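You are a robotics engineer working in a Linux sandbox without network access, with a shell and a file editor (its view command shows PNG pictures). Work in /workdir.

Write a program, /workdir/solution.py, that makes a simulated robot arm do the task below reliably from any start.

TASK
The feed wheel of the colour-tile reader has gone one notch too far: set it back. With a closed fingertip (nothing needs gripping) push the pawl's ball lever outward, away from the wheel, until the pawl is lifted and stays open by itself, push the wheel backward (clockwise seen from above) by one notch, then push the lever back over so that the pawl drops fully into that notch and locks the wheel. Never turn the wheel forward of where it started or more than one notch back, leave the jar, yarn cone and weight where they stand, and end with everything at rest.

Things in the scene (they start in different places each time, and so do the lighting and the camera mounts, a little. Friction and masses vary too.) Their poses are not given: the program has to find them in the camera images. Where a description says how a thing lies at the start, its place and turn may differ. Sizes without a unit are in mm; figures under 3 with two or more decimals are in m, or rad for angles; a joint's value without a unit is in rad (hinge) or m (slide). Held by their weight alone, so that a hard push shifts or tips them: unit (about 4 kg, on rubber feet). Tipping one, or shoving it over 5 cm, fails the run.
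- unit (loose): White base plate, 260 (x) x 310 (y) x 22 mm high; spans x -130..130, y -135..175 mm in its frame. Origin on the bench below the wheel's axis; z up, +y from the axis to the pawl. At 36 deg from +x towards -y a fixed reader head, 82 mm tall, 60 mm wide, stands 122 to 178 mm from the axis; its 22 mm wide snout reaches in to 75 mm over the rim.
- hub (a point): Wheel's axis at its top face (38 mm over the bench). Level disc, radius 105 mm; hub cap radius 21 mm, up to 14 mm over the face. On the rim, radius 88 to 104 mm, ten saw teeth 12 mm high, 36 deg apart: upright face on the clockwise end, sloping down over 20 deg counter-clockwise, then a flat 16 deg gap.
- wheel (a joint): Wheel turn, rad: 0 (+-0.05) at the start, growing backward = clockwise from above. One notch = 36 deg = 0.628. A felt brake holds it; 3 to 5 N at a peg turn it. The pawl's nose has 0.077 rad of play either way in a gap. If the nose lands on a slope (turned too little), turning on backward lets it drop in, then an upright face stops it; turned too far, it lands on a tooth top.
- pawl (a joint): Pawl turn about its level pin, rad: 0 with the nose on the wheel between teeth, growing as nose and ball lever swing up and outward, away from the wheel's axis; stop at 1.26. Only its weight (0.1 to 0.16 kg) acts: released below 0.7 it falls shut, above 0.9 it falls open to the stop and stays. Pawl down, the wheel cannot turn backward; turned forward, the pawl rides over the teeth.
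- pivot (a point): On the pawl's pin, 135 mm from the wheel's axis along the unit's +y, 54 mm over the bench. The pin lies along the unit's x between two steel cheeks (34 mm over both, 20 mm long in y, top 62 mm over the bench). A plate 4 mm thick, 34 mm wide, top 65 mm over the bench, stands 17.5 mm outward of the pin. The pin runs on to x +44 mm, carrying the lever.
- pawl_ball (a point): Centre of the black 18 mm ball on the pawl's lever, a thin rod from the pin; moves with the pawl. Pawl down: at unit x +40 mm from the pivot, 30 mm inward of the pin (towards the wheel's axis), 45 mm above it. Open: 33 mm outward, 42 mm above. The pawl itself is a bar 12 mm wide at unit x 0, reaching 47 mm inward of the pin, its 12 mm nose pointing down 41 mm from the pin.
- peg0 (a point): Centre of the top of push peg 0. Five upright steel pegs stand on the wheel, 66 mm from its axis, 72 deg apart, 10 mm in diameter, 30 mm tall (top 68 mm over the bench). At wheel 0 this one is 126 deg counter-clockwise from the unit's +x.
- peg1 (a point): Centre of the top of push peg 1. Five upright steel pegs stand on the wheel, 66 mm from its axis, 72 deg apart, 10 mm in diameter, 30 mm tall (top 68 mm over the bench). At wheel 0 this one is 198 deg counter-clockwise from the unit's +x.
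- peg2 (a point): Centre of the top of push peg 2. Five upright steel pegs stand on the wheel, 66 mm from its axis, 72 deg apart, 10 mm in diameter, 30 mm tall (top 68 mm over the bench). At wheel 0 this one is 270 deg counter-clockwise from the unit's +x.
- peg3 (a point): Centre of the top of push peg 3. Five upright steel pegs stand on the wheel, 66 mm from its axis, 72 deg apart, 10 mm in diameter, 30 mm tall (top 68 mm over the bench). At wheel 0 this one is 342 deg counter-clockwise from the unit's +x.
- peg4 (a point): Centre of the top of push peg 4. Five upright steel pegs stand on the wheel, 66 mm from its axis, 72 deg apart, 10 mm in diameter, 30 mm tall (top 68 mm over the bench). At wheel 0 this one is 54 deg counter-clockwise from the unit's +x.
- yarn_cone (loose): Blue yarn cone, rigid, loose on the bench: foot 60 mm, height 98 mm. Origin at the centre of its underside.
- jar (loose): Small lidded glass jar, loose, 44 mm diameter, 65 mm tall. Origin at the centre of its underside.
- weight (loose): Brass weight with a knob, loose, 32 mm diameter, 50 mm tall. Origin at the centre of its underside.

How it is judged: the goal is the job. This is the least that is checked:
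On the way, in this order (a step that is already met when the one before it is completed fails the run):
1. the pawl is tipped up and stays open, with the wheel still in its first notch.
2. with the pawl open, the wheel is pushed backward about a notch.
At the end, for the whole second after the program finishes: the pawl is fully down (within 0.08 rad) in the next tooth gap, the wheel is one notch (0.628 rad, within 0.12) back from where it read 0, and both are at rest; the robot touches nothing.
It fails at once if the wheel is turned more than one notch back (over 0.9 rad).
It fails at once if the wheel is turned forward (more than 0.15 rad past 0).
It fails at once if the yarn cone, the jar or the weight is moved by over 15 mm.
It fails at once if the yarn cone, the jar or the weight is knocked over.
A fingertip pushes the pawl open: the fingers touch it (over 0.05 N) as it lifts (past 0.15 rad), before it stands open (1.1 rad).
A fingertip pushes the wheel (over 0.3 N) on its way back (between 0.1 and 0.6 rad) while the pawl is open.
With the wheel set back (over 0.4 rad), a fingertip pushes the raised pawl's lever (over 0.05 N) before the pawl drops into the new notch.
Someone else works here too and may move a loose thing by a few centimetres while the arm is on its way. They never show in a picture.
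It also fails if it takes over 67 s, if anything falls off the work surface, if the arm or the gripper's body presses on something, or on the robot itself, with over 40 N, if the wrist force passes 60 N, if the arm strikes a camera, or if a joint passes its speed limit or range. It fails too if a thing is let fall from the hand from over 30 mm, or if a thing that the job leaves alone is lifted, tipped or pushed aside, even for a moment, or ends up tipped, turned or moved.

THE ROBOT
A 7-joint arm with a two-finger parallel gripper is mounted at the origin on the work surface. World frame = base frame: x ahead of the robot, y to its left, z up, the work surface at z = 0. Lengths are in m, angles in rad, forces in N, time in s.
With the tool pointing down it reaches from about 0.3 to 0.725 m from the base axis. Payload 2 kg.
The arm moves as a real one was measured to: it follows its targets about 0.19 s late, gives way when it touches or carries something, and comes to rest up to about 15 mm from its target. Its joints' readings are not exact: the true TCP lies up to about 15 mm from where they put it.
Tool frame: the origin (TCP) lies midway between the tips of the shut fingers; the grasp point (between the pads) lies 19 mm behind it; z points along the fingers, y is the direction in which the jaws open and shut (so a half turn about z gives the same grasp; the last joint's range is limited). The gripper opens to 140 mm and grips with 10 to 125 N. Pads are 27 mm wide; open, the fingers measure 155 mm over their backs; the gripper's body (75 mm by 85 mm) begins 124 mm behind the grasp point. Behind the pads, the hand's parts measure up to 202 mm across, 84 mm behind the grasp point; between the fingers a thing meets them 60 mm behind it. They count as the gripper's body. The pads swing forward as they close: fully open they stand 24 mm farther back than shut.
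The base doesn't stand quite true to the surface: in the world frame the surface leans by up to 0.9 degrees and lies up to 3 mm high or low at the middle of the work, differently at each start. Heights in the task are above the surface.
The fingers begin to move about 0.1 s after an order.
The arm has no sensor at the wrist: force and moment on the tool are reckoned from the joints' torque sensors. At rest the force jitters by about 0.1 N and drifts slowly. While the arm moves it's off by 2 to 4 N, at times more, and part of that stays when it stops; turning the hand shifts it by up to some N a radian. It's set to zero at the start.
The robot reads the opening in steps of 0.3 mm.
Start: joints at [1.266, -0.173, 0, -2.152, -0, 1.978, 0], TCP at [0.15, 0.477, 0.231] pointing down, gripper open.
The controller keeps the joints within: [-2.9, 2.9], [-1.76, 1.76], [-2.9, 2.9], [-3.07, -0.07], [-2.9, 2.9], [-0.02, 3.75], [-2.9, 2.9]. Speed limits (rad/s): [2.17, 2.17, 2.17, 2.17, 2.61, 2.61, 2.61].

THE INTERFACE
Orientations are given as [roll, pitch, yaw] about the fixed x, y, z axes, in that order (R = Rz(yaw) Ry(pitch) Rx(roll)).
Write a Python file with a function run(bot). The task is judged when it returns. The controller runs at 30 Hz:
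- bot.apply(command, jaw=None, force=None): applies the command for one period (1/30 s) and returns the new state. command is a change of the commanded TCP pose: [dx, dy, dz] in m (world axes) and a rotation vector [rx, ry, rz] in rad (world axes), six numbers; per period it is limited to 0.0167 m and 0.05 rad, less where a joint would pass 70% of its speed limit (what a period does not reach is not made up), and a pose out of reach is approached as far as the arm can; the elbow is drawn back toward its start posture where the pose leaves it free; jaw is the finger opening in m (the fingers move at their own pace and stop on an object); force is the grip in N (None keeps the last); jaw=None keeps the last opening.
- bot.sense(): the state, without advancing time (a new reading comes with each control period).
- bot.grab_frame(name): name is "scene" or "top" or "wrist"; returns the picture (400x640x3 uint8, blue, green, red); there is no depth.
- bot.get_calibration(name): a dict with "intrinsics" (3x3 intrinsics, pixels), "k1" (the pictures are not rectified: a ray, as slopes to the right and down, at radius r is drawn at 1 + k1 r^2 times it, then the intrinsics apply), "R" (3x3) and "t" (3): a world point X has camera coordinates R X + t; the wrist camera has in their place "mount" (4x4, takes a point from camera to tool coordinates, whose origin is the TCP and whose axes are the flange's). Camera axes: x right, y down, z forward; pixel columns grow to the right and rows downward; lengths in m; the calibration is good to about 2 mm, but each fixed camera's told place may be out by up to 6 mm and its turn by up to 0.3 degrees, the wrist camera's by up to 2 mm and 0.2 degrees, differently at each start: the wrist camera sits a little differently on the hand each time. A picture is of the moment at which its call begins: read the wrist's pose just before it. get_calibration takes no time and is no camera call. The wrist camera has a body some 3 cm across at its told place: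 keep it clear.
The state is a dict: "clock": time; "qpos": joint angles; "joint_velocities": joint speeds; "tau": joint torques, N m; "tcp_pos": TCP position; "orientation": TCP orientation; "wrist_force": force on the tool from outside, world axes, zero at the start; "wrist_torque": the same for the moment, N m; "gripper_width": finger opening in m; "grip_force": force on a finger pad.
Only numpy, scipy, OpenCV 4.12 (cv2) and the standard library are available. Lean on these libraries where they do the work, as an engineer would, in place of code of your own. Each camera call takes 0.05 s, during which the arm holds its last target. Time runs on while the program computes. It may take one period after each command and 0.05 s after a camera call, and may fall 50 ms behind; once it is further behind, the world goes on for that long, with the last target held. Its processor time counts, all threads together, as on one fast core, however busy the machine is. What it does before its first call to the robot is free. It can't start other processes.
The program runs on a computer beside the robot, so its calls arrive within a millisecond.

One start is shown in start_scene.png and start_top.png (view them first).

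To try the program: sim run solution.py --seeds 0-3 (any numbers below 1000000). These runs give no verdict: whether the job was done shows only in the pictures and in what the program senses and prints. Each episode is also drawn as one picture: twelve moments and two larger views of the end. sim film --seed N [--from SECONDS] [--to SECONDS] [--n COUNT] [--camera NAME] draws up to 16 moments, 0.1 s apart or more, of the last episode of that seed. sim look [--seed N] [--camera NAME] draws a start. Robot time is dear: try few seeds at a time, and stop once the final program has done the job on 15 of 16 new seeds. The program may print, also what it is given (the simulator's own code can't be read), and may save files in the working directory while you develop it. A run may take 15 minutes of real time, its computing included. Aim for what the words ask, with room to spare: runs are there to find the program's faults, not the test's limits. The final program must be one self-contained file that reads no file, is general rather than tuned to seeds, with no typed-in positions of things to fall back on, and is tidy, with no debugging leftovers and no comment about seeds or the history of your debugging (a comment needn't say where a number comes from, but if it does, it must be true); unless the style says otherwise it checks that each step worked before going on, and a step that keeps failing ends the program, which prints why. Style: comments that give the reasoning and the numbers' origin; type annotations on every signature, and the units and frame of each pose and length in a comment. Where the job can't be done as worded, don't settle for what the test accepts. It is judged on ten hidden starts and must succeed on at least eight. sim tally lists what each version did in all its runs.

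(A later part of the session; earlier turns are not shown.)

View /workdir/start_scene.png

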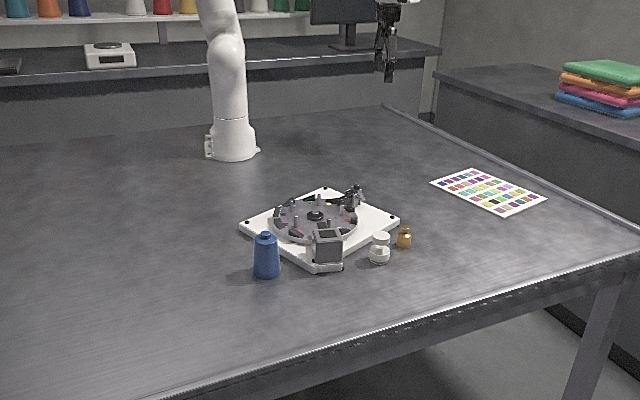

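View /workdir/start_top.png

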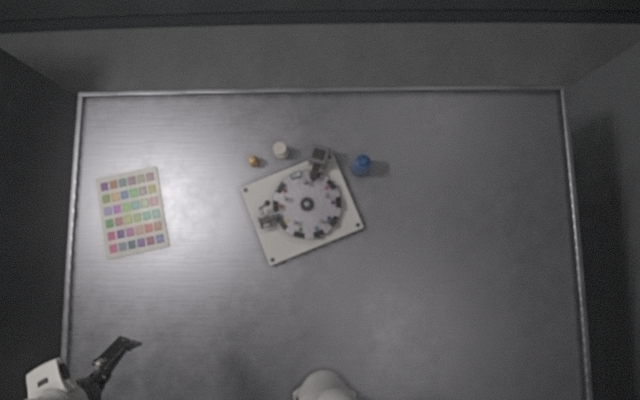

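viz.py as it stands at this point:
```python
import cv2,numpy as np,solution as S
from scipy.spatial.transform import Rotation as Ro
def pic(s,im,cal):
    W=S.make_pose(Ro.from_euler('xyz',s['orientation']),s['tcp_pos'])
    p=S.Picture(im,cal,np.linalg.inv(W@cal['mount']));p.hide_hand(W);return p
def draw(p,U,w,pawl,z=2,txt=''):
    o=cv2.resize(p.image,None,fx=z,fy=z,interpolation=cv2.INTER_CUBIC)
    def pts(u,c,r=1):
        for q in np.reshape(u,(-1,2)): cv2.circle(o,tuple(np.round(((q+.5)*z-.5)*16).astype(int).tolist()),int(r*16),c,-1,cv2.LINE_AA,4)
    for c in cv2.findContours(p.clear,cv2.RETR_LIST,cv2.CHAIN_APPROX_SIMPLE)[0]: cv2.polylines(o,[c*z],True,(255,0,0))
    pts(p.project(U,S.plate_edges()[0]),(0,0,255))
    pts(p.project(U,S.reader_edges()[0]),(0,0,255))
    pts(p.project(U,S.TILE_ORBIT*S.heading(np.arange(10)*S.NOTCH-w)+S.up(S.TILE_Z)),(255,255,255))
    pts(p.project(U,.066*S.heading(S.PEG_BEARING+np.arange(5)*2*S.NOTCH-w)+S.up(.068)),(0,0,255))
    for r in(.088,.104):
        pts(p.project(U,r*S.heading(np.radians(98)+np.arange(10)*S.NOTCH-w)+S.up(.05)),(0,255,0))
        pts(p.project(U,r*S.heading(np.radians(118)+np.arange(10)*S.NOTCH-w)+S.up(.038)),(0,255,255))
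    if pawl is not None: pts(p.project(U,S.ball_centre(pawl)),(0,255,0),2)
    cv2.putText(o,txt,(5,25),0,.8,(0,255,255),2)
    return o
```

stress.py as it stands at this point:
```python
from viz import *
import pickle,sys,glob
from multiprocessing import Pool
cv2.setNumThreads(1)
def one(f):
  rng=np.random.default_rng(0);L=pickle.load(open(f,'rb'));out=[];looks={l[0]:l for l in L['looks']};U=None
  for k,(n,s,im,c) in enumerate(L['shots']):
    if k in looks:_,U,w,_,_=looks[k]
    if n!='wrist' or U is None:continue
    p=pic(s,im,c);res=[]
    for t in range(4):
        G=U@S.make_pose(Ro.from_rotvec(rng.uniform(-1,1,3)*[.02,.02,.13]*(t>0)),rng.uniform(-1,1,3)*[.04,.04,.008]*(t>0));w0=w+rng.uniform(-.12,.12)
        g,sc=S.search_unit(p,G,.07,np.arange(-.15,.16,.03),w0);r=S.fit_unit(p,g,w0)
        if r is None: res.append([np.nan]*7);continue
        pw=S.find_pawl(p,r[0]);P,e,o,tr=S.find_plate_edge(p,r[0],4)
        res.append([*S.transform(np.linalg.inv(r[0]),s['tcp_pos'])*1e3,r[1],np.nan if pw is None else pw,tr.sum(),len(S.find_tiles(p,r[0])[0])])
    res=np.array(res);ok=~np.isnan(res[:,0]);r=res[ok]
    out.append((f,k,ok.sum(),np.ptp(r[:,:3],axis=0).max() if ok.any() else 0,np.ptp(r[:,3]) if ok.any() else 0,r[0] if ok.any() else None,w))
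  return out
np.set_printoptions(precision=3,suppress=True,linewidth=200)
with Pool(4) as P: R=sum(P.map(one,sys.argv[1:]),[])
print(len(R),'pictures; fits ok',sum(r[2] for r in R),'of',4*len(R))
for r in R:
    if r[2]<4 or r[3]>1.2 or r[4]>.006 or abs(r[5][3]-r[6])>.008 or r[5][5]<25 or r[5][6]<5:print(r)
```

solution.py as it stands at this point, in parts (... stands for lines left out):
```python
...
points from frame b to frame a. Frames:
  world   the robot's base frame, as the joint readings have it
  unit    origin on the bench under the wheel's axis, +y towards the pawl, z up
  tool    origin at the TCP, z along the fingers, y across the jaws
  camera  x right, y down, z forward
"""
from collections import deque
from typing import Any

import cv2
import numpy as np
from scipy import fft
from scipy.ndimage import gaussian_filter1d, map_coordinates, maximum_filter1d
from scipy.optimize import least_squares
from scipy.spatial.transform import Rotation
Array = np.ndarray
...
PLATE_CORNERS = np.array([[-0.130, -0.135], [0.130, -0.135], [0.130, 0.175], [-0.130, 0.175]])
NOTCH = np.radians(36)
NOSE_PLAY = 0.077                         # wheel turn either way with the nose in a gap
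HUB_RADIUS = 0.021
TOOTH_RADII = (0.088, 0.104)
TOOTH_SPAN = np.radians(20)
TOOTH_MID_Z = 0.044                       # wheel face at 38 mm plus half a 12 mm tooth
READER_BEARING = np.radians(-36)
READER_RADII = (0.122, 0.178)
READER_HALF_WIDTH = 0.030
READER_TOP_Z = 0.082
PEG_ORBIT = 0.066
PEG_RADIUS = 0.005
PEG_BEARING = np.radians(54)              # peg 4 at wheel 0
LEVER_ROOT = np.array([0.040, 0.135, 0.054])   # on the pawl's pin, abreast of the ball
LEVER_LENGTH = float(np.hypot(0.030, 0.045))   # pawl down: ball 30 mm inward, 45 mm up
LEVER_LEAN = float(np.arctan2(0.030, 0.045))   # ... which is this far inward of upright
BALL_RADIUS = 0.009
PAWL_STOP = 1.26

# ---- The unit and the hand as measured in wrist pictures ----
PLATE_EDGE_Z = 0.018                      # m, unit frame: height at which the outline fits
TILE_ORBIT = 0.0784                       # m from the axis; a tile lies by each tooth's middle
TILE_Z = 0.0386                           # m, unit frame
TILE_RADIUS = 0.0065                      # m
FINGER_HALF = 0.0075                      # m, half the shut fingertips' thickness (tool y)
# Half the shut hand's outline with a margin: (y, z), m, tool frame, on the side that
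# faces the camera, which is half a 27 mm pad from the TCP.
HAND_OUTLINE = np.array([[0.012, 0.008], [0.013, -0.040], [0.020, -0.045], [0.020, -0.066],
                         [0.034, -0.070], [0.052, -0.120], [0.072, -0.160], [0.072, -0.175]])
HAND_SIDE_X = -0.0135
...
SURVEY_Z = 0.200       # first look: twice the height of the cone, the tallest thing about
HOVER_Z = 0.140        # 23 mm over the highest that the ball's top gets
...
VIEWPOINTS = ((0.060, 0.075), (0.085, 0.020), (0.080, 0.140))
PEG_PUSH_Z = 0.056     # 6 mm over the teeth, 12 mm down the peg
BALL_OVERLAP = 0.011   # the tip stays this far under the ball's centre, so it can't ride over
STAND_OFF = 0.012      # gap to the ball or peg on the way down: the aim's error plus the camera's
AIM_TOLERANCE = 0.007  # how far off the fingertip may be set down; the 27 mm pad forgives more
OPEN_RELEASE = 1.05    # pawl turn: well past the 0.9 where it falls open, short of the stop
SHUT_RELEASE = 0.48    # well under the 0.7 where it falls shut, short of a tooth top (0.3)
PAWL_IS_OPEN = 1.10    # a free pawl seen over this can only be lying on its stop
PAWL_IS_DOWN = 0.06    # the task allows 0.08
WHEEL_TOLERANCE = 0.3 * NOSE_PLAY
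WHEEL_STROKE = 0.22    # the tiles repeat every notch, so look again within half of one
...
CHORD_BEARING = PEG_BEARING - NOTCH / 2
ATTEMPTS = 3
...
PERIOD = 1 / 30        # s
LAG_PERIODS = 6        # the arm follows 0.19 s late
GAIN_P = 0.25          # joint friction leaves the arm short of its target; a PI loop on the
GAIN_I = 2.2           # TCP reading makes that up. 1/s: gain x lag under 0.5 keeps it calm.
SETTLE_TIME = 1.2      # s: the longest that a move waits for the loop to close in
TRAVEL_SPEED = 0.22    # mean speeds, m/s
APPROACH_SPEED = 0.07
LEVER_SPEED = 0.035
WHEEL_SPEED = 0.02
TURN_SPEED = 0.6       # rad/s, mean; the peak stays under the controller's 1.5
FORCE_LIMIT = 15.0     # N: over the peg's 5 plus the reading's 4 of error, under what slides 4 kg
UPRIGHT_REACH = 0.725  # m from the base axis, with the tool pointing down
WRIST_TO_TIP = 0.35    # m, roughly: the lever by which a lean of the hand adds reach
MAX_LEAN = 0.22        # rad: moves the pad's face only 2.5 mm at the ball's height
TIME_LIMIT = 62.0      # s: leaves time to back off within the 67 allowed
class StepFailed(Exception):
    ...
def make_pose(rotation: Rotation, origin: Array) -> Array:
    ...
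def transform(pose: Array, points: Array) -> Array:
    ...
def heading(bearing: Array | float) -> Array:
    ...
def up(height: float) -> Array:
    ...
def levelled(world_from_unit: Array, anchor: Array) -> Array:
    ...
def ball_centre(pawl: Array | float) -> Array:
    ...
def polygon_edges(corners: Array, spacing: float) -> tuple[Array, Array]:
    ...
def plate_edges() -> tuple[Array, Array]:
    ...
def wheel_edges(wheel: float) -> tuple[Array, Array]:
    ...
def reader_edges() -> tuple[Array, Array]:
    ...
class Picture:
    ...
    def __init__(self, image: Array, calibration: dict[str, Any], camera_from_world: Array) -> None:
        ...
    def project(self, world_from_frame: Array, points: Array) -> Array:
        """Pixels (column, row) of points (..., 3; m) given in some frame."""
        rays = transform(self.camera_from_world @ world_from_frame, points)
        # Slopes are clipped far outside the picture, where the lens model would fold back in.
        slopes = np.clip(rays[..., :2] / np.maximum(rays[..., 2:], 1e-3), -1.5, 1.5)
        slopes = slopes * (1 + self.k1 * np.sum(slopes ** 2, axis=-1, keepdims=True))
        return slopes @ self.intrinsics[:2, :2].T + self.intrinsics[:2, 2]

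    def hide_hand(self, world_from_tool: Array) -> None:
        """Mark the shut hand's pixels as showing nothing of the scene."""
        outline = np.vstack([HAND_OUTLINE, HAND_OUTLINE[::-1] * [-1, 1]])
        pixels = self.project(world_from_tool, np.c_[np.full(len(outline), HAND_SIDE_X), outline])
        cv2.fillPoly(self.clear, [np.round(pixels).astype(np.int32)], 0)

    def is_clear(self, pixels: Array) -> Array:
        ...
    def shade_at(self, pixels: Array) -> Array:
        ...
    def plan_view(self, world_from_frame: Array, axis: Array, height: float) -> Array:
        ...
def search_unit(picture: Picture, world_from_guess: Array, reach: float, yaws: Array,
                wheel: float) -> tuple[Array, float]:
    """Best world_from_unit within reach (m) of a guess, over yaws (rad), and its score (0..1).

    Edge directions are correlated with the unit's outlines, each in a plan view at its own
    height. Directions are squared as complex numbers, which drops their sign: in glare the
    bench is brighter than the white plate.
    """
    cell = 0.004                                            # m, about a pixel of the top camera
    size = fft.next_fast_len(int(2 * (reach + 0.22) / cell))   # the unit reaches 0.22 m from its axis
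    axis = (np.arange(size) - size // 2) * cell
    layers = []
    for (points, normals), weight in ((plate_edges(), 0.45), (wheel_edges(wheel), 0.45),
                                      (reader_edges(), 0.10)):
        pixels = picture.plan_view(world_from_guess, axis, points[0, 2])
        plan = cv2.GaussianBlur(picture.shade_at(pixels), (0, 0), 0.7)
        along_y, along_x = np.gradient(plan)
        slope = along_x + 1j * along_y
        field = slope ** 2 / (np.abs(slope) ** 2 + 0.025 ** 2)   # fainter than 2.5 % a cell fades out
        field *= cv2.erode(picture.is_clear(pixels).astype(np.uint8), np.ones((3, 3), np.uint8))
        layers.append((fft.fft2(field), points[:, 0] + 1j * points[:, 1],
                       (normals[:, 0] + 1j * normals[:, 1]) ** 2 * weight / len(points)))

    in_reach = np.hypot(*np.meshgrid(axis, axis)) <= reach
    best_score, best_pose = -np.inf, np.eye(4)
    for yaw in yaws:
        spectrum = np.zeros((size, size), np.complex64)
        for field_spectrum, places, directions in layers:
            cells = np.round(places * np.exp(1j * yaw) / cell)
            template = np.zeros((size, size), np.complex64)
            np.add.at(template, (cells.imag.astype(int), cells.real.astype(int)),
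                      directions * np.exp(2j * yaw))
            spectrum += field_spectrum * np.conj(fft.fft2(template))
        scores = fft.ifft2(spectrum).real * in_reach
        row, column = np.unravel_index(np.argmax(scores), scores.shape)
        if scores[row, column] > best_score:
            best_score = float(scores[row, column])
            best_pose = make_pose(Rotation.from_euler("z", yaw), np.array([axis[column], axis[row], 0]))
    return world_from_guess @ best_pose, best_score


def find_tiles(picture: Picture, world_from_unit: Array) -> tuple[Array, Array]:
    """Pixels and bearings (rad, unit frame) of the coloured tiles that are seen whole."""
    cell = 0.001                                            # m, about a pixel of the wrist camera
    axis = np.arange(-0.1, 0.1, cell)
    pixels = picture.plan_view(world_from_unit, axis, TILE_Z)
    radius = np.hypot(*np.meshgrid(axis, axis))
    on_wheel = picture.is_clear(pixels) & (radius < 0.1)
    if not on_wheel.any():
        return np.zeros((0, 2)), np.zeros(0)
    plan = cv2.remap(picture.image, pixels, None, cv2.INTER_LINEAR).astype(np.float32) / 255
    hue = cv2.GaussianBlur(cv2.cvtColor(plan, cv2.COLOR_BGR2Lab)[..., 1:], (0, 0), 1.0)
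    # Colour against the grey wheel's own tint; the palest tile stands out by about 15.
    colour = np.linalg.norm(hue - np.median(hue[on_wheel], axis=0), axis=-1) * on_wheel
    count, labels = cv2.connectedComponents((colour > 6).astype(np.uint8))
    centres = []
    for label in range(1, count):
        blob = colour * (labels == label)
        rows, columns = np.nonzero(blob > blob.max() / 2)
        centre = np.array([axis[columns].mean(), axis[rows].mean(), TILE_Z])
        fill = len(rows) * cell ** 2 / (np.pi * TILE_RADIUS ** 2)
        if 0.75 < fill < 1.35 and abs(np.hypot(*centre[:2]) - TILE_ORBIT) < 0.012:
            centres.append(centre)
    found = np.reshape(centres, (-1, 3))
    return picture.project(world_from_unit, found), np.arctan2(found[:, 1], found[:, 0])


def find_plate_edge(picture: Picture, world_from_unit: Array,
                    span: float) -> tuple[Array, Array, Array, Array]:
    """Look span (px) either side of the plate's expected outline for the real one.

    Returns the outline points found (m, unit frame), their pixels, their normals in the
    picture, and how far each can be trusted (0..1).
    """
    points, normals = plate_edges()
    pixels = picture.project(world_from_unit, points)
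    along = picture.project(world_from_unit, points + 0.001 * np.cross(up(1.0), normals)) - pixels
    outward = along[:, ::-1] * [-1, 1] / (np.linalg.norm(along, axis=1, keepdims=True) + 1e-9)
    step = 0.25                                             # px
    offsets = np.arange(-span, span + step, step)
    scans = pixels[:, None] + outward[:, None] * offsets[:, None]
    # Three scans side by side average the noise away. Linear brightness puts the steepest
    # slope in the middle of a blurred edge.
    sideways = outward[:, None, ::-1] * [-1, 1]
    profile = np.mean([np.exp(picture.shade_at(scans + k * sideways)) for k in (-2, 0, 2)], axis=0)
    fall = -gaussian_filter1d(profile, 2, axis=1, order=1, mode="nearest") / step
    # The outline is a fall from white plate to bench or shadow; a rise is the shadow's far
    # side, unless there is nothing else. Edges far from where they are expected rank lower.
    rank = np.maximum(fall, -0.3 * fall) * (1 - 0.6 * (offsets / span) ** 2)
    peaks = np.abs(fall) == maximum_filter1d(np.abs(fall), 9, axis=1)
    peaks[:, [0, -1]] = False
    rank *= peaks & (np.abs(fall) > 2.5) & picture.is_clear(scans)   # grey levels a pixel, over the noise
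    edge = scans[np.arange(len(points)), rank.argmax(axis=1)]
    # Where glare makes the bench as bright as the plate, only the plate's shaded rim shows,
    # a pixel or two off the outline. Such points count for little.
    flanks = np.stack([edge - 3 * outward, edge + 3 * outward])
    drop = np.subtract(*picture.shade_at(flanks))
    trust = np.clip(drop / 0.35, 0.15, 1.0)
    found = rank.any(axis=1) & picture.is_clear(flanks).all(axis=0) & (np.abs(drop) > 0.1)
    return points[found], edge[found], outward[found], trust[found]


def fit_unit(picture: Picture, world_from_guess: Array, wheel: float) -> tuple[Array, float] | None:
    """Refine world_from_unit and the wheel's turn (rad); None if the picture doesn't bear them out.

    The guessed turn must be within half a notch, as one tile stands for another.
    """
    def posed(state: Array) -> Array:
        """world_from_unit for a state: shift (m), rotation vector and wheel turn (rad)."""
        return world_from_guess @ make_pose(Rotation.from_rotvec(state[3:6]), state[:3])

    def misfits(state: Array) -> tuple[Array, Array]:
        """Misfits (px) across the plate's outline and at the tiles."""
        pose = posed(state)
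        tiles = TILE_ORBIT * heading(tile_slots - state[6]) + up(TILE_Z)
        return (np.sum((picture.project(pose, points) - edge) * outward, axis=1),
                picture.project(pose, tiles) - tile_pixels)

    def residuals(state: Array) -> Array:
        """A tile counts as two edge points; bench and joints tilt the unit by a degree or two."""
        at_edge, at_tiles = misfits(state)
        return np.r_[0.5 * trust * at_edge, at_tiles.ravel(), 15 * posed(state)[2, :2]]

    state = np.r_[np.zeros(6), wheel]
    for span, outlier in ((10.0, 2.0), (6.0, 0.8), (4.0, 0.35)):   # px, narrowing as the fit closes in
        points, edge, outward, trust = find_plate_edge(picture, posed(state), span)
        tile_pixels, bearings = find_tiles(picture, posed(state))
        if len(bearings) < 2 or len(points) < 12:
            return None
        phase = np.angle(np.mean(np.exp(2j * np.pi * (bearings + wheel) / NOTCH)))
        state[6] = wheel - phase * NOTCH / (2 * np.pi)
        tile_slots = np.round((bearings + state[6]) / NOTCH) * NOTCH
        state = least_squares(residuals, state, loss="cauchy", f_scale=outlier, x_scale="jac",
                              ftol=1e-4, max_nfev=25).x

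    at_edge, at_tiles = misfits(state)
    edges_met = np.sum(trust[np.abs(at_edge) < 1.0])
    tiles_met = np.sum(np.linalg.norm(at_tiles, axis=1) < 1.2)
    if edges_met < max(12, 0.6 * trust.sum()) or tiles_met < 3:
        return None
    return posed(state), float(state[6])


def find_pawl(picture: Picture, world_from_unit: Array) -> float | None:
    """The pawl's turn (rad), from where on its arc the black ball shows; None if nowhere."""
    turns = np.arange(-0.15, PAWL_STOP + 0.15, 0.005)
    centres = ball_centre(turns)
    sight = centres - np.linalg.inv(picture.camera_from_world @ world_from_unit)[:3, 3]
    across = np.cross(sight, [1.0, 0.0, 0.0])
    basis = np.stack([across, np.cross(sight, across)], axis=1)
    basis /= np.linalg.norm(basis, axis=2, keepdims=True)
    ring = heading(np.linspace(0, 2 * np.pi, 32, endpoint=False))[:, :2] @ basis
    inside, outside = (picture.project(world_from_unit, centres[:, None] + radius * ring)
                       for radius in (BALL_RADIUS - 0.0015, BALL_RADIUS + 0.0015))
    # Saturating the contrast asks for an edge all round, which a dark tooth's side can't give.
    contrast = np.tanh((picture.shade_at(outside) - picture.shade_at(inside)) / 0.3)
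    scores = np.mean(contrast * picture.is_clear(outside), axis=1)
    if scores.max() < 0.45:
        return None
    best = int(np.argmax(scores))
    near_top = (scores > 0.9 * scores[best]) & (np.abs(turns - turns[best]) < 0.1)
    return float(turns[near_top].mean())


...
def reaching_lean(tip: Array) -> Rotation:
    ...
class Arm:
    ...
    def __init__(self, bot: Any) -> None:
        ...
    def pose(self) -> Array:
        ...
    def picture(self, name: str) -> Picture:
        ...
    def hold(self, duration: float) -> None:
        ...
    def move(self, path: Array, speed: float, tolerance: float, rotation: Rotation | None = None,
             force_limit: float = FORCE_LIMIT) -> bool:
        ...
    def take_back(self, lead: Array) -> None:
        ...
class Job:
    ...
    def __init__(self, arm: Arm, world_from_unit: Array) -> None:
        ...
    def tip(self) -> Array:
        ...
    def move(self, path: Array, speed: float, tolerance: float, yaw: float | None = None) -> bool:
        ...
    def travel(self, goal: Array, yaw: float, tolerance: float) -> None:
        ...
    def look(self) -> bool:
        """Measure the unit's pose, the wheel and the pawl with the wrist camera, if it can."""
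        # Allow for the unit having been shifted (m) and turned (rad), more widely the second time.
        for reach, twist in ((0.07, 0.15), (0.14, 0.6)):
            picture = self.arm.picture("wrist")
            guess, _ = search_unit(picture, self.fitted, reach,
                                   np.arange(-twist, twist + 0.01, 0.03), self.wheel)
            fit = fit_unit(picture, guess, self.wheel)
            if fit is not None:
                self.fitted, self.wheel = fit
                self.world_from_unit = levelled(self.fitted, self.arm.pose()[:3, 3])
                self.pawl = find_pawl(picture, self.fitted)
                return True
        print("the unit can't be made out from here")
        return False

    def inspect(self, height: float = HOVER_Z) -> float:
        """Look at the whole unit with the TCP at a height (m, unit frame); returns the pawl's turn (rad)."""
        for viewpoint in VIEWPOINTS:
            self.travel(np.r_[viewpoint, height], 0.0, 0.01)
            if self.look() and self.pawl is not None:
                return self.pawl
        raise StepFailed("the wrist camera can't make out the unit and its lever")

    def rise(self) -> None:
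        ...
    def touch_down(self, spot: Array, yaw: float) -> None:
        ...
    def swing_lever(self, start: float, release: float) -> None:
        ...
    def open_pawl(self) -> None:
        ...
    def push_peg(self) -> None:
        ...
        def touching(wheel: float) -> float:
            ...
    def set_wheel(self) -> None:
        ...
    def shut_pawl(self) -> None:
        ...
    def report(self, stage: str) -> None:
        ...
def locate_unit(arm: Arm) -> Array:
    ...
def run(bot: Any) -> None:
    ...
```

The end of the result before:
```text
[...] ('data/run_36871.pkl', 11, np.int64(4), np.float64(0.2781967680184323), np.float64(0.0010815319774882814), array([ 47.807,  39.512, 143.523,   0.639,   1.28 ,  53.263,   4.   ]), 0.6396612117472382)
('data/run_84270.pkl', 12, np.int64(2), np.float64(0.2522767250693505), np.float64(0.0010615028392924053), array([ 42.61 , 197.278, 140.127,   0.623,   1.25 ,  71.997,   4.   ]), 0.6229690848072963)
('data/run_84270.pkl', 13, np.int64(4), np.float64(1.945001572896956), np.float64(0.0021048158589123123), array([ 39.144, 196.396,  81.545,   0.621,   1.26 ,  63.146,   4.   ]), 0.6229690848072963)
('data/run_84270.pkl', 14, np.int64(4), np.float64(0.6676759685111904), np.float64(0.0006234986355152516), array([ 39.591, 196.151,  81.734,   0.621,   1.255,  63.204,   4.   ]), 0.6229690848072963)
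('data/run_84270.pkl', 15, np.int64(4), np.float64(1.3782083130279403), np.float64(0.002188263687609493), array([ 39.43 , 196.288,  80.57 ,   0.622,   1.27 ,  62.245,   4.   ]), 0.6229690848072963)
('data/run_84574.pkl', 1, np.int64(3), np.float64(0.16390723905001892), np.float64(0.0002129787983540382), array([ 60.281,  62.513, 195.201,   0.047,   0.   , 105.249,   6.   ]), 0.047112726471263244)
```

```bash
cd /workdir; cat > tl.py <<'E'
from viz import *
import pickle
o=[]
for f,k in (('32340',11),('36871',2),('84270',12),('84574',1)):
    L=pickle.load(open(f'data/run_{f}.pkl','rb'));U=[l for l in L['looks'] if l[0]==k][0];_,s,im,c=L['shots'][k];p=pic(s,im,c);U,w=S.fit_unit(p,U[1],U[2])
    axis=np.arange(-.1,.1,.001);px=p.plan_view(U,axis,S.TILE_Z);on=p.is_clear(px)&(np.hypot(*np.meshgrid(axis,axis))<.1)
    pl=cv2.remap(im,px,None,1);h=cv2.GaussianBlur(cv2.cvtColor(pl.astype('f4')/255,cv2.COLOR_BGR2Lab)[...,1:],(0,0),1.);col=np.linalg.norm(h-np.median(h[on],axis=0),axis=-1)*on
    n,lb=cv2.connectedComponents((col>6).astype('u1'))
    print(f,[(round(float((col*(lb==i)).max())),round(float(((col*(lb==i))>(col*(lb==i)).max()/2).sum()/(np.pi*6.5**2)),2)) for i in range(1,n) if (lb==i).sum()>30])
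    v=cv2.applyColorMap(np.clip(col*8,0,255).astype('u1'),cv2.COLORMAP_JET)
    o.append(cv2.resize(np.vstack([pl,v]),None,fx=2,fy=2))
cv2.imwrite('m.png',np.hstack(o))
E
python3 tl.py
```

View /workdir/m.png

```text
32340 [(33, 0.79), (32, 0.75), (31, 0.72), (41, 0.8), (35, 0.26), (13, 0.69), (33, 0.8), (17, 0.64)]
36871 [(33, 0.84), (27, 0.69), (28, 0.72), (15, 0.81), (40, 0.51), (24, 0.74), (38, 0.9), (39, 0.81)]
Traceback (most recent call last):
  File "/workdir/tl.py", line 5, in <module>
    L=pickle.load(open(f'data/run_{f}.pkl','rb'));U=[l for l in L['looks'] if l[0]==k][0];_,s,im,c=L['shots'][k];p=pic(s,im,c);U,w=S.fit_unit(p,U[1],U[2])
                                                                                                                               ^^^
TypeError: cannot unpack non-iterable NoneType object
```

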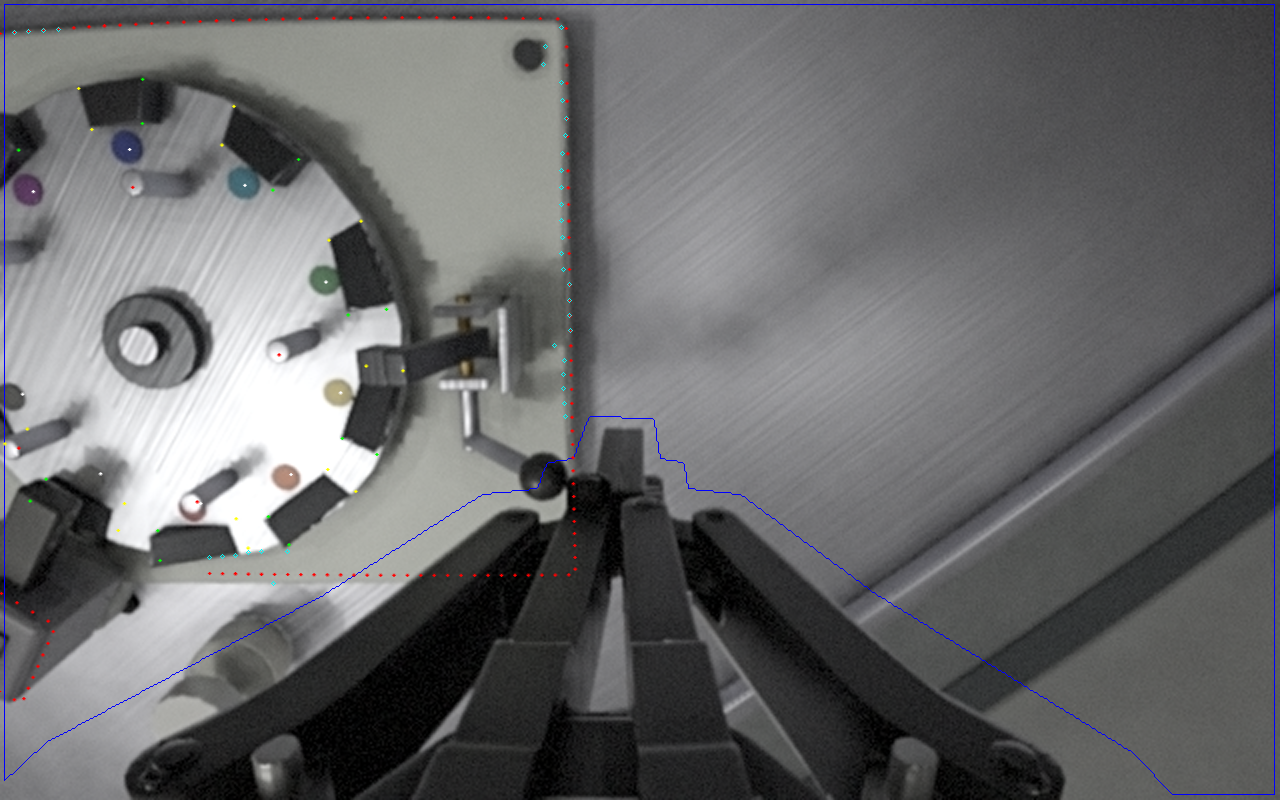

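```bash
cd /workdir; sed -i 's/^TILE_RADIUS = 0.0065 /TILE_RADIUS = 0.006  /; s/if 0.75 < fill < 1.35/if 0.65 < fill < 1.35/' solution.py; OMP_NUM_THREADS=1 python3 stress.py data/run_*.pkl; cat > f2.py <<'E'
from viz import *
import pickle
np.set_printoptions(precision=3,suppress=True,linewidth=200)
L=pickle.load(open('data/run_84574.pkl','rb'));_,U,w,_,_=L['looks'][0];_,s,im,c=L['shots'][1];p=pic(s,im,c);rng=np.random.default_rng(1)
for t in range(40):
    G=U@S.make_pose(Ro.from_rotvec(rng.uniform(-1,1,3)*[.02,.02,.13]),rng.uniform(-1,1,3)*[.04,.04,.015])
    g,sc=S.search_unit(p,G,.07,np.arange(-.15,.16,.03),w);r=S.fit_unit(p,g,w)
    if r is None: D=np.linalg.inv(U)@g;print(sc,D[:3,3],Ro.from_matrix(D[:3,:3]).as_rotvec(),(np.linalg.inv(U)@G)[:3,3],len(S.find_tiles(p,g)[0]))
E
python3 f2.py
```

```text
100 pictures; fits ok 395 of 400
('data/run_10583.pkl', 8, np.int64(4), np.float64(0.10584118467204817), np.float64(0.0008793472237431446), array([26.848, 68.63 , 52.268, -0.041,    nan, 31.88 ,  6.   ]), -0.04880888727951886)
('data/run_10583.pkl', 12, np.int64(4), np.float64(0.07429337437114825), np.float64(0.0014000264362952763), array([26.871, 68.793, 52.642, -0.041,    nan, 30.842,  6.   ]), -0.048987567372806434)
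('data/run_84574.pkl', 1, np.int64(3), np.float64(0.11050258159006177), np.float64(6.33611301762288e-05), array([ 60.196,  62.644, 195.171,   0.047,   0.003, 105.255,   8.   ]), 0.047112726471263244)
('data/run_84574.pkl', 13, np.int64(0), 0, 0, None, 0.613447872342041)
```

```bash
cd /workdir; cat > f3.py <<'E'
from viz import *
import pickle,inspect
np.set_printoptions(precision=2,suppress=True,linewidth=200)
src=inspect.getsource(S.fit_unit).replace("    edges_met =","    print(at_edge,trust,at_tiles,np.degrees(bearings),state*1e3,sep='\\n');global DBG;DBG=posed(state),state[6],edge,tile_pixels\n    edges_met =")
exec(src,S.__dict__)
L=pickle.load(open('data/run_84574.pkl','rb'));_,U,w,_,_=[l for l in L['looks'] if l[0]==13][0];_,s,im,c=L['shots'][13];p=pic(s,im,c)
g,sc=S.search_unit(p,U,.07,np.arange(-.15,.16,.03),w);S.fit_unit(p,g,w);V,w,e,tp=S.DBG
d=draw(p,V,w,None,3)
for q in np.vstack([e,tp]): cv2.circle(d,tuple((q*3+1).astype(int).tolist()),3,(255,255,0))
cv2.imwrite('m.png',d[:1000,:1100])
E
python3 f3.py
```

View /workdir/m.png

```text
[ 0.17  0.4   0.37  0.09  0.31  0.04  0.26  0.23  0.2  -0.33 -0.1  -0.11 -0.37 -0.14 -0.4  -0.42 -0.43 -0.45 -0.21 -0.23  0.01 -0.01 -0.03 -0.04 -0.06 -0.07 -0.09 -0.11 -0.12 -0.14 -0.16  0.08  0.06
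  1.79  0.48 -0.03 -0.28 -0.29 -0.05 -0.06 -0.07 -0.07 -0.08 -0.09 -0.1   0.14  0.14  0.13  0.12  0.11  0.11  0.35  0.09  0.33  0.33  0.32  0.06  0.55  0.3   0.54  0.53  0.03  0.27  0.01  0.26 -0.
 -0.01 -0.01 -0.02 -0.03 -0.03 -0.04 -0.04]
[1.   1.   1.   1.   1.   1.   1.   1.   1.   1.   1.   1.   1.   1.   1.   1.   1.   1.   1.   1.   1.   1.   1.   1.   1.   1.   1.   1.   1.   1.   1.   1.   1.   1.   1.   1.   1.   1.   1.
 1.   1.   1.   1.   1.   1.   1.   1.   1.   1.   1.   1.   0.83 0.96 0.87 0.81 0.74 0.98 0.75 0.9  0.86 0.89 1.   0.94 1.   1.   1.   1.   1.   1.   1.   1.   1.   1.  ]
[[ 1.42 -0.01]
 [ 1.51  0.02]
 [ 1.5   0.2 ]
 [ 0.23 -2.36]
 [ 1.05  0.23]
 [ 1.51 -0.11]
 [ 1.02  0.01]
 [ 1.45 -0.02]]
[-107.61 -143.31 -179.27    0.46   36.46  144.64   72.52  108.57]
[  1.72  -4.09  -1.22  -0.79 -34.96   0.48 624.7 ]
```

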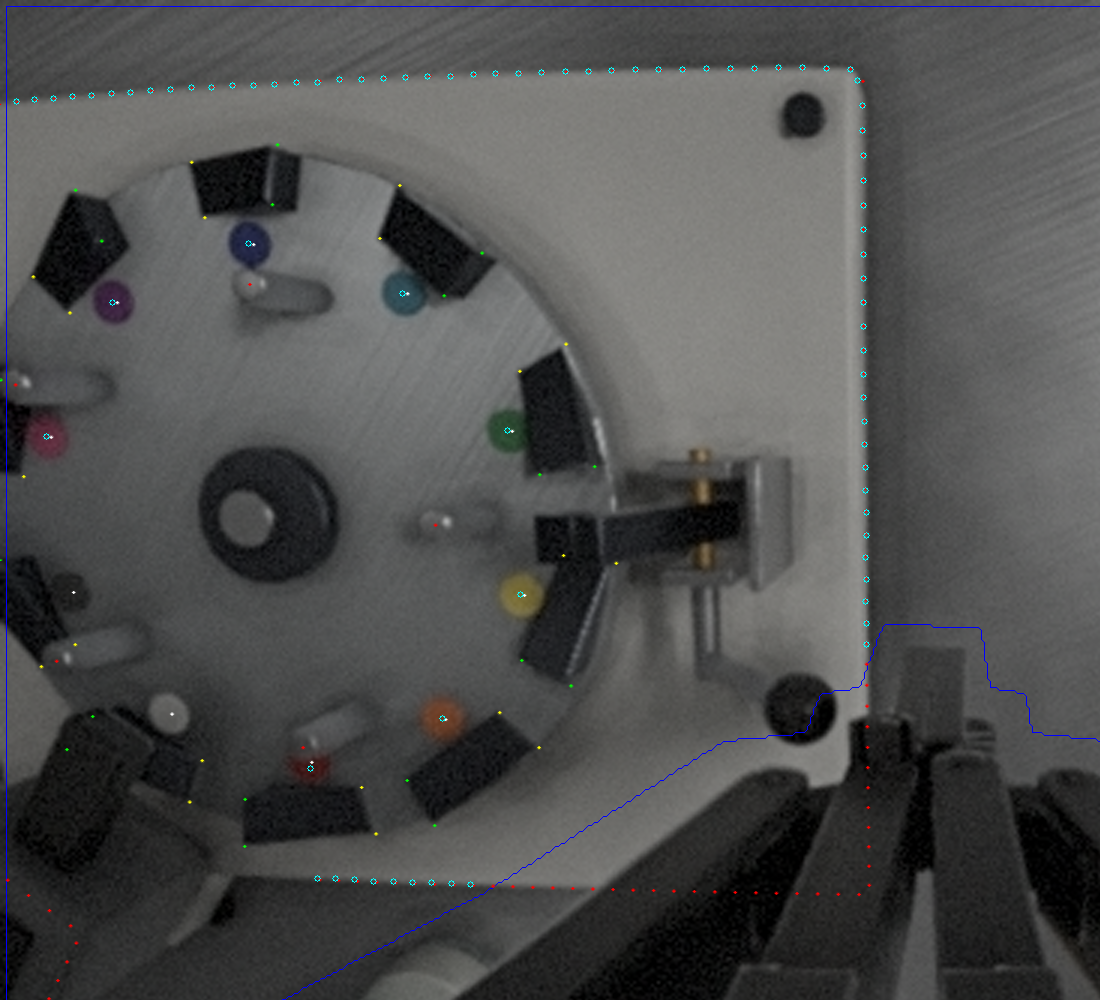

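```bash
cd /workdir; python3 - <<'E'
s=open('solution.py').read()
def rep(a,b):
    global s
    assert s.count(a)==1,a
    s=s.replace(a,b)
rep('''    trust = np.clip(drop / 0.35, 0.15, 1.0)
''','''    trust = np.clip(drop / 0.35, 0.15, 1.0)
    # So do those whose side face is turned to the camera: its top or its foot may show.
    trust[np.sum((picture.eye(world_from_unit) - points) * normals, axis=1) > 0] = 0.15
''')
rep('''    def hide_hand(''','''    def eye(self, world_from_frame: Array) -> Array:
        """The camera's place (m) in some frame."""
        return np.linalg.inv(self.camera_from_world @ world_from_frame)[:3, 3]

    def hide_hand(''')
rep("centres - np.linalg.inv(picture.camera_from_world @ world_from_unit)[:3, 3]","centres - picture.eye(world_from_unit)")
rep("np.linalg.norm(at_tiles, axis=1) < 1.2","np.linalg.norm(at_tiles, axis=1) < 1.5")
rep("scores = fft.ifft2(spectrum).real * in_reach","scores = np.where(in_reach, fft.ifft2(spectrum).real, -np.inf)")
rep('''        # Allow for the unit having been shifted (m) and turned (rad), more widely the second time.
        for reach, twist in ((0.07, 0.15), (0.14, 0.6)):''','''        # Try where it was last seen, then allow for its having been shifted (m) and turned (rad).
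        for reach, twist in ((0.0, 0.0), (0.07, 0.15), (0.14, 0.6)):''')
open('solution.py','w').write(s)
s=open('stress.py').read()
rep('''        g,sc=S.search_unit(p,G,.07,np.arange(-.15,.16,.03),w0);r=S.fit_unit(p,g,w0)
''','''        for re,tw in ((0,0),(.07,.15),(.14,.6)):
            g,sc=S.search_unit(p,G,re,np.arange(-tw,tw+.01,.03),w0);r=S.fit_unit(p,g,w0)
            if r is not None: break
''')
rep("for t in range(4):","for t in range(8):");rep("(t>0)),rng","(t>0)*min(1,t/5)),rng");rep("[.04,.04,.008]*(t>0))","[.04,.04,.008]*(t>0)*min(1,t/5))");rep("4*len(R)","8*len(R)");rep("r[2]<4","r[2]<8")
open('stress.py','w').write(s)
E
OMP_NUM_THREADS=1 python3 stress.py data/run_*.pkl
```

```text
100 pictures; fits ok 798 of 800
('data/run_10583.pkl', 6, np.int64(8), np.float64(25.709522243753135), np.float64(0.06490605978650661), array([ 60.924,  79.267, 138.582,  -0.036,   1.255,  83.131,   8.   ]), -0.03589579830901181)
('data/run_10583.pkl', 10, np.int64(8), np.float64(0.11933599986457821), np.float64(0.0014263808763687602), array([26.654, 68.937, 52.593, -0.041,    nan, 31.127,  6.   ]), -0.04871493593692643)
('data/run_10583.pkl', 12, np.int64(8), np.float64(0.14304037266887804), np.float64(0.0012805932778863632), array([26.918, 68.768, 52.71 , -0.04 ,    nan, 31.113,  6.   ]), -0.048987567372806434)
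('data/run_32340.pkl', 4, np.int64(8), np.float64(24.28308774961019), np.float64(0.04882425335868034), array([ 57.165,  78.187, 140.359,  -0.029,   1.255,  78.248,   8.   ]), -0.029404434385746393)
('data/run_32340.pkl', 6, np.int64(8), np.float64(18.2622283623922), np.float64(0.032323197066450156), array([23.994, 72.985, 58.308, -0.034,    nan, 36.294,  7.   ]), -0.03454504181192236)
('data/run_32340.pkl', 8, np.int64(8), np.float64(9.237678574870458), np.float64(0.08856831286148881), array([47.374, 41.599, 53.759,  0.387,    nan, 31.393,  7.   ]), 0.387849366094745)
('data/run_36871.pkl', 1, np.int64(8), np.float64(30.053255406233355), np.float64(0.07176402162741798), array([ 59.687,  53.614, 194.285,   0.035,   0.   ,  90.579,   8.   ]), 0.03477459823163686)
('data/run_36871.pkl', 4, np.int64(8), np.float64(23.25610030756581), np.float64(0.05728619875935873), array([ 56.031,  77.87 , 140.412,   0.034,   1.263,  76.606,   8.   ]), 0.0333358392835921)
('data/run_36871.pkl', 8, np.int64(7), np.float64(0.06763058658626875), np.float64(0.0009289865279781817), array([50.354, 39.769, 54.453,  0.474,    nan, 34.553,  7.   ]), 0.47426435996953964)
('data/run_47798.pkl', 8, np.int64(8), np.float64(9.12654218978765), np.float64(0.07715311899685834), array([47.561, 41.832, 54.96 ,  0.406,    nan, 62.376,  7.   ]), 0.4065573569893827)
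('data/run_82009.pkl', 1, np.int64(8), np.float64(27.832760457967062), np.float64(0.04055677125163007), array([ 51.312,  64.885, 190.785,  -0.032,  -0.002,  88.312,   8.   ]), -0.03213698147768583)
('data/run_82009.pkl', 4, np.int64(8), np.float64(22.437986406955275), np.float64(0.026291050326729893), array([ 54.955,  74.968, 140.665,  -0.031,   1.245,  91.07 ,   8.   ]), -0.030768960130140098)
('data/run_82009.pkl', 8, np.int64(8), np.float64(17.591549348800754), np.float64(0.0395175682365112), array([47.705, 42.205, 55.094,  0.387,    nan, 55.464,  7.   ]), 0.38714682018479724)
('data/run_84270.pkl', 4, np.int64(8), np.float64(2.0454228630330107), np.float64(0.006600033279551618), array([ 55.733,  77.231, 141.06 ,  -0.011,   1.278,  92.07 ,   8.   ]), -0.012618209030069442)
('data/run_84270.pkl', 8, np.int64(8), np.float64(10.388973356431698), np.float64(0.07506139070329576), array([49.305, 43.228, 54.64 ,  0.396,    nan, 48.042,  7.   ]), 0.39674048253620325)
('data/run_84270.pkl', 12, np.int64(8), np.float64(18.97935995564839), np.float64(0.021820109749173144), array([ 42.865, 196.736, 139.062,   0.622,   1.24 ,  47.35 ,   7.   ]), 0.6229690848072963)
('data/run_84270.pkl', 13, np.int64(8), np.float64(1.7134166465817202), np.float64(0.0031366075823560102), array([ 38.848, 196.227,  83.936,   0.618,   1.25 ,  39.901,   6.   ]), 0.6229690848072963)
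('data/run_84270.pkl', 14, np.int64(8), np.float64(17.694096763825996), np.float64(0.03610058114197989), array([ 39.181, 196.171,  84.101,   0.619,   1.25 ,  40.041,   6.   ]), 0.6229690848072963)
('data/run_84574.pkl', 4, np.int64(8), np.float64(23.807596176837095), np.float64(0.06336761830293183), array([ 54.931,  77.356, 140.938,   0.048,   1.253,  97.182,   8.   ]), 0.04772889575842856)
('data/run_84574.pkl', 6, np.int64(7), np.float64(0.14581020758008734), np.float64(0.0014835464839969073), array([26.1  , 68.073, 56.167,  0.043,    nan, 43.542,  7.   ]), 0.04262946908625115)
('data/run_84574.pkl', 8, np.int64(8), np.float64(8.729543916105975), np.float64(0.07737256937951131), array([49.995, 39.372, 55.717,  0.447,    nan, 39.44 ,  7.   ]), 0.4475031715523751)
('data/run_84574.pkl', 9, np.int64(8), np.float64(0.6238141603258072), np.float64(0.007062010735119917), array([53.791, 32.611, 55.398,  0.565,    nan, 38.688,  7.   ]), 0.5657951403066248)
('data/run_84574.pkl', 13, np.int64(8), np.float64(0.1815604336607919), np.float64(0.0008414454068792487), array([ 38.8  , 199.447,  83.192,   0.625,   1.265,  50.365,   8.   ]), 0.613447872342041)
```

```bash
cd /workdir; python3 - <<'E'
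s=open('solution.py').read()
def rep(a,b):
    global s
    assert s.count(a)==1,a
    s=s.replace(a,b)
def between(a,b,new):
    global s
    i=s.index(a);j=s.index(b,i);s=s[:i]+new+s[j:]
rep("from typing import Any","from typing import Any, NamedTuple")
rep('''def fit_unit(picture: Picture, world_from_guess: Array, wheel: float) -> tuple[Array, float] | None:
    """Refine world_from_unit and the wheel's turn (rad); None if the picture doesn't bear them out.
''','''class Fit(NamedTuple):
    """The unit as fitted to one picture."""

    world_from_unit: Array
    wheel: float       # rad
    support: float     # how many edge points and tiles bear it out, weighted


def fit_unit(picture: Picture, world_from_guess: Array, wheel: float) -> Fit | None:
    """Refine guesses of world_from_unit and the wheel's turn (rad); None if they don't fit.
''')
between('''    if edges_met < max''','''def find_pawl''','''    # A false fit meets only some of the features, or tilts the unit (rad) more than bench and
    # joints together can: true fits stay under 0.05.
    tilt = np.linalg.norm(posed(state)[2, :2])
    if edges_met < max(12, 0.75 * trust.sum()) or tiles_met < max(3, 0.6 * len(at_tiles)) or tilt > 0.08:
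        return None
    return Fit(posed(state), float(state[6]), float(edges_met + 4 * tiles_met))


def measure_unit(picture: Picture, world_from_last: Array, wheel: float) -> Fit | None:
    """The best fit from the unit's last known pose and turn (rad), or from a search around it."""
    # Somebody may have shifted (m) and turned (rad) the unit: search near first, then wide.
    for reach, twist in ((0.07, 0.15), (0.14, 0.6)):
        found, _ = search_unit(picture, world_from_last, reach,
                               np.arange(-twist, twist + 0.01, 0.03), wheel)
        fits = [fit for guess in (world_from_last, found) if (fit := fit_unit(picture, guess, wheel))]
        if fits:
            return max(fits, key=attrgetter("support"))
    return None


''')
rep("from typing import","from operator import attrgetter\nfrom typing import")
between('''        # Try where it was last seen''','''    def inspect(''','''        picture = self.arm.picture("wrist")
        fit = measure_unit(picture, self.fitted, self.wheel)
        if fit is None:
            print("the unit can't be made out from here")
            return False
        self.fitted, self.wheel = fit.world_from_unit, fit.wheel
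        self.world_from_unit = levelled(self.fitted, self.arm.pose()[:3, 3])
        self.pawl = find_pawl(picture, self.fitted)
        return True

''')
rep("scores = np.where(in_reach, fft.ifft2(spectrum).real, -np.inf)","scores = fft.ifft2(spectrum).real * in_reach")
open('solution.py','w').write(s)
s=open('stress.py').read()
between("        for re,tw","        if r is None: res","        r=S.measure_unit(p,G,w0)\n")
open('stress.py','w').write(s)
E
time OMP_NUM_THREADS=1 python3 stress.py data/run_*.pkl
```

```text
100 pictures; fits ok 796 of 800
('data/run_10583.pkl', 10, np.int64(8), np.float64(0.11933599986457821), np.float64(0.0014263808763687602), array([26.654, 68.937, 52.593, -0.041,    nan, 31.127,  6.   ]), -0.04871493593692643)
('data/run_10583.pkl', 12, np.int64(8), np.float64(0.14304037266887804), np.float64(0.0012805932778863632), array([26.897, 68.813, 52.628, -0.041,    nan, 30.833,  6.   ]), -0.048987567372806434)
('data/run_36871.pkl', 8, np.int64(7), np.float64(0.06763058658626875), np.float64(0.0009289865279781817), array([50.378, 39.762, 54.48 ,  0.474,    nan, 34.534,  7.   ]), 0.47426435996953964)
('data/run_84270.pkl', 12, np.int64(6), np.float64(1.1315450257563953), np.float64(0.0015882282728056918), array([ 42.865, 196.736, 139.062,   0.622,   1.24 ,  47.35 ,   7.   ]), 0.6229690848072963)
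('data/run_84270.pkl', 14, np.int64(8), np.float64(1.5248605774109336), np.float64(0.003939721976202848), array([ 39.417, 196.068,  84.093,   0.619,   1.248,  40.327,   6.   ]), 0.6229690848072963)
('data/run_84574.pkl', 6, np.int64(7), np.float64(0.14581020758008734), np.float64(0.0014835464839969073), array([26.1  , 68.073, 56.167,  0.043,    nan, 43.542,  7.   ]), 0.04262946908625115)
('data/run_84574.pkl', 13, np.int64(8), np.float64(0.2342856287054076), np.float64(0.0008931639026052984), array([ 38.8  , 199.447,  83.192,   0.625,   1.265,  50.365,   8.   ]), 0.613447872342041)

real	1m41.630s
user	5m17.497s
sys	0m21.528s
```

```bash
cd /workdir; sed -i 's/joints together can: true fits stay under 0.05./joints together can: true fits reach about 0.05./; s/or tilt > 0.08:/or tilt > 0.09:/' solution.py
cat > inj_a.py <<'E'
_pp=Job.push_peg;_td=Job.touch_down;_n=[0,0]
def _p(self):
    _n[0]+=1
    if _n[0]>1: return _pp(self)
    _pp(self)
    f=heading(CHORD_BEARING-np.pi/2);lane=.0628*heading(CHORD_BEARING)+up(PEG_PUSH_Z)
    _td(self,lane-.004*f,CHORD_BEARING);self.move(lane+.016*f,WHEEL_SPEED,.002);self.move(lane,APPROACH_SPEED,.005);self.rise()
def _t(self,spot,yaw):
    _n[1]+=1
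    if _n[1]==1:
        D=make_pose(Rotation.from_euler('z',.1),np.array([.02,.03,0]));self.fitted=self.fitted@D;self.world_from_unit=self.world_from_unit@D
    _td(self,spot,yaw)
Job.push_peg=_p;Job.touch_down=_t
E
cat > inj_b.py <<'E'
_sw=Job.set_wheel;_n=[0]
def _s(self):
    global WHEEL_TOLERANCE
    _n[0]+=1
    if _n[0]>1: return _sw(self)
    k=WHEEL_TOLERANCE;WHEEL_TOLERANCE=.27;_sw(self);WHEEL_TOLERANCE=k
Job.set_wheel=_s
E
cat solution.py rec_tail.py inj_a.py > dev_a.py; cat solution.py rec_tail.py inj_b.py > dev_b.py; sim run dev_a.py --seeds 156; sim run dev_b.py --seeds 5
```

```text
seed 156: ran (63.65 s, 2.27 s of it while the program computed)
  peaks (forces smoothed over 0.04 s; joint_speed as a share of its limit): {'wrist_N': 5.28, 'joint_speed': 0.41}
  printed:
       6.0 tip [ 64.9  78.9 193.8] unit [ 602.6 -226.9    8.2] [-0.034 -0.035 -0.673] w -0.010 p 0.008
     6.0 s  unit found: wheel -0.010 rad, pawl 0.008 rad
       7.9 tip [ 51.5 109.4 140.4] unit [ 604.1 -224.8    9.2] [-0.035 -0.037 -0.669] w -0.010 p 0.01
       9.4 tip [ 39.2  77.9 139.4] unit [ 604.  -225.     8.6] [-0.033 -0.036 -0.669] w -0.011 p 0.0
       11.7 tip [39.2 76.4 87.9] unit [ 604.5 -222.9    8.7] [-0.033 -0.036 -0.665] w -0.009 p -0.01
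       16.1 tip [ 57.2  77.8 140.3] unit [ 604.  -225.2    8.3] [-0.034 -0.036 -0.669] w -0.010 p 1.27
    16.1 s  lever pushed outward: wheel -0.010 rad, pawl 1.270 rad
       17.7 tip [ 23.8  72.3 140. ] unit [ 604.2 -224.3    9. ] [-0.03  -0.041 -0.668] w -0.011 p None
       20.1 tip [22.7 72.7 55.9] unit [ 604.8 -220.6    9.1] [-0.024 -0.04  -0.665] w -0.012 p None
       23.0 tip [39.7 54.3 54.1] unit [ 604.6 -220.9    8.7] [-0.022 -0.04  -0.665] w 0.174 p None
       25.3 tip [49.5 42.9 54.6] unit [ 604.2 -221.     8.4] [-0.022 -0.04  -0.665] w 0.400 p None
       26.4 tip [54.7 31.8 55.4] unit [ 604.  -221.     8.1] [-0.021 -0.04  -0.665] w 0.587 p None
       27.4 tip [55.5 29.9 55.4] unit [ 604.  -221.1    8.1] [-0.021 -0.041 -0.665] w 0.616 p None
       31.0 tip [ 50.9  39.1 140.9] unit [ 603.4 -224.6    8. ] [-0.028 -0.041 -0.669] w 0.622 p 1.27
       32.6 tip [47.1 40.2 57.6] unit [ 604.  -221.2    8.2] [-0.022 -0.042 -0.665] w 0.622 p None
       39.9 tip [ 60.6  72.8 141.9] unit [ 603.9 -225.1    8.2] [-0.033 -0.034 -0.669] w 0.700 p 1.27
    39.9 s  wheel pushed: wheel 0.700 rad, pawl 1.270 rad
       42.0 tip [ 82.8   1.3 137.3] unit [ 602.  -224.8    6.2] [-0.028 -0.035 -0.671] w 0.700 p 1.26
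       44.4 tip [76.7 -4.7 56.1] unit [ 602.6 -221.5    6.3] [-0.024 -0.032 -0.667] w 0.699 p 1.358
       46.8 tip [73.5 10.3 55.1] unit [ 602.9 -221.2    6.7] [-0.022 -0.035 -0.667] w 0.654 p 1.18
       48.8 tip [73.2 10.5 55.5] unit [ 602.9 -220.8    6.9] [-0.022 -0.034 -0.667] w 0.650 p 1.358
       54.0 tip [ 59.   74.2 141.7] unit [ 603.9 -225.2    8.3] [-0.034 -0.034 -0.67 ] w 0.650 p 1.27
    54.0 s  wheel pushed: wheel 0.650 rad, pawl 1.270 rad
       56.0 tip [ 42.7 196.  138.9] unit [ 606.3 -223.1   11.8] [-0.025 -0.045 -0.669] w 0.650 p 1.245
       57.1 tip [ 39.2 197.7  84.8] unit [ 606.8 -221.1   11.7] [-0.023 -0.043 -0.667] w 0.646 p 1.255
       61.9 tip [ 62.1  80.6 140.3] unit [ 604.  -225.1    8.2] [-0.034 -0.033 -0.67 ] w 0.649 p 0.0
    61.9 s  lever pushed back: wheel 0.649 rad, pawl 0.000 rad
    done: the wheel is one notch back and locked
    data/run_84270.pkl
seed 156 drawn, picture: /workdir/pics/film_9_156.png
1 run
seed 5: ran (49.15 s, 1.73 s of it while the program computed)
  peaks (forces smoothed over 0.04 s; joint_speed as a share of its limit): {'wrist_N': 6.96, 'joint_speed': 0.37}
  printed:
       3.8 tip [ 63.5  85.6 193.6] unit [502.3 -31.3   3.5] [-0.011 -0.023 -0.026] w -0.009 p 0.003
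     3.8 s  unit found: wheel -0.009 rad, pawl 0.003 rad
       4.9 tip [ 37.   75.9 140.9] unit [501.9 -29.3   4. ] [-0.008 -0.023 -0.024] w -0.011 p 0.003
       6.1 tip [39.4 74.8 90.1] unit [501.4 -27.2   3.9] [-0.009 -0.022 -0.02 ] w -0.011 p -0.01
       12.6 tip [ 60.3  77.  139.9] unit [501.8 -29.5   3.8] [-0.01  -0.022 -0.023] w -0.010 p 1.258
    12.6 s  lever pushed outward: wheel -0.010 rad, pawl 1.258 rad
       14.8 tip [ 23.5  75.1 141.3] unit [501.1 -30.5   3.5] [-0.008 -0.015 -0.027] w -0.014 p None
       17.2 tip [24.1 70.7 56.1] unit [500.4 -26.7   3.7] [-0.007 -0.016 -0.023] w -0.015 p None
       19.9 tip [39.2 53.8 54.9] unit [500.2 -27.1   3.2] [-0.007 -0.016 -0.024] w 0.169 p None
       22.2 tip [49.  42.5 55. ] unit [499.9 -27.4   3.1] [-0.005 -0.016 -0.025] w 0.398 p None
       26.6 tip [ 58.5  71.7 139.5] unit [501.6 -29.8   3.5] [-0.012 -0.023 -0.023] w 0.404 p 1.25
    26.6 s  wheel pushed: wheel 0.404 rad, pawl 1.250 rad
       28.0 tip [ 39.2 193.4 139.7] unit [504.2 -28.2   5.7] [-0.014 -0.027 -0.022] w 0.405 p 1.225
       29.2 tip [ 39.9 196.1  86.5] unit [503.6 -26.2   5.5] [-0.008 -0.024 -0.021] w 0.404 p 1.265
       33.7 tip [ 62.5  78.6 140.4] unit [501.9 -29.7   3.8] [-0.011 -0.023 -0.023] w 0.405 p 0.13
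    33.7 s  lever pushed back: wheel 0.405 rad, pawl 0.130 rad
       35.7 tip [ 40.1  54.5 141.4] unit [500.7 -30.8   2.9] [-0.008 -0.016 -0.028] w 0.399 p None
       38.1 tip [39.7 48.9 56. ] unit [500.  -27.2   3.2] [-0.006 -0.015 -0.025] w 0.398 p None
       40.7 tip [52.4 33.8 54.8] unit [500.  -27.6   2.7] [-0.007 -0.014 -0.024] w 0.537 p None
       42.1 tip [55.8 30.1 55.1] unit [500.1 -27.8   2.9] [-0.005 -0.014 -0.025] w 0.612 p None
       46.5 tip [ 59.9  70.2 139.2] unit [501.7 -29.6   3.5] [-0.011 -0.022 -0.023] w 0.624 p -0.005
    46.5 s  wheel pushed: wheel 0.624 rad, pawl -0.005 rad
       47.4 tip [ 60.   75.4 139.8] unit [501.9 -29.6   3.7] [-0.011 -0.022 -0.023] w 0.625 p -0.002
    47.4 s  lever pushed back: wheel 0.625 rad, pawl -0.002 rad
    done: the wheel is one notch back and locked
    data/run_83215.pkl
seed 5 drawn, picture: /workdir/pics/film_10_5.png
1 run
```

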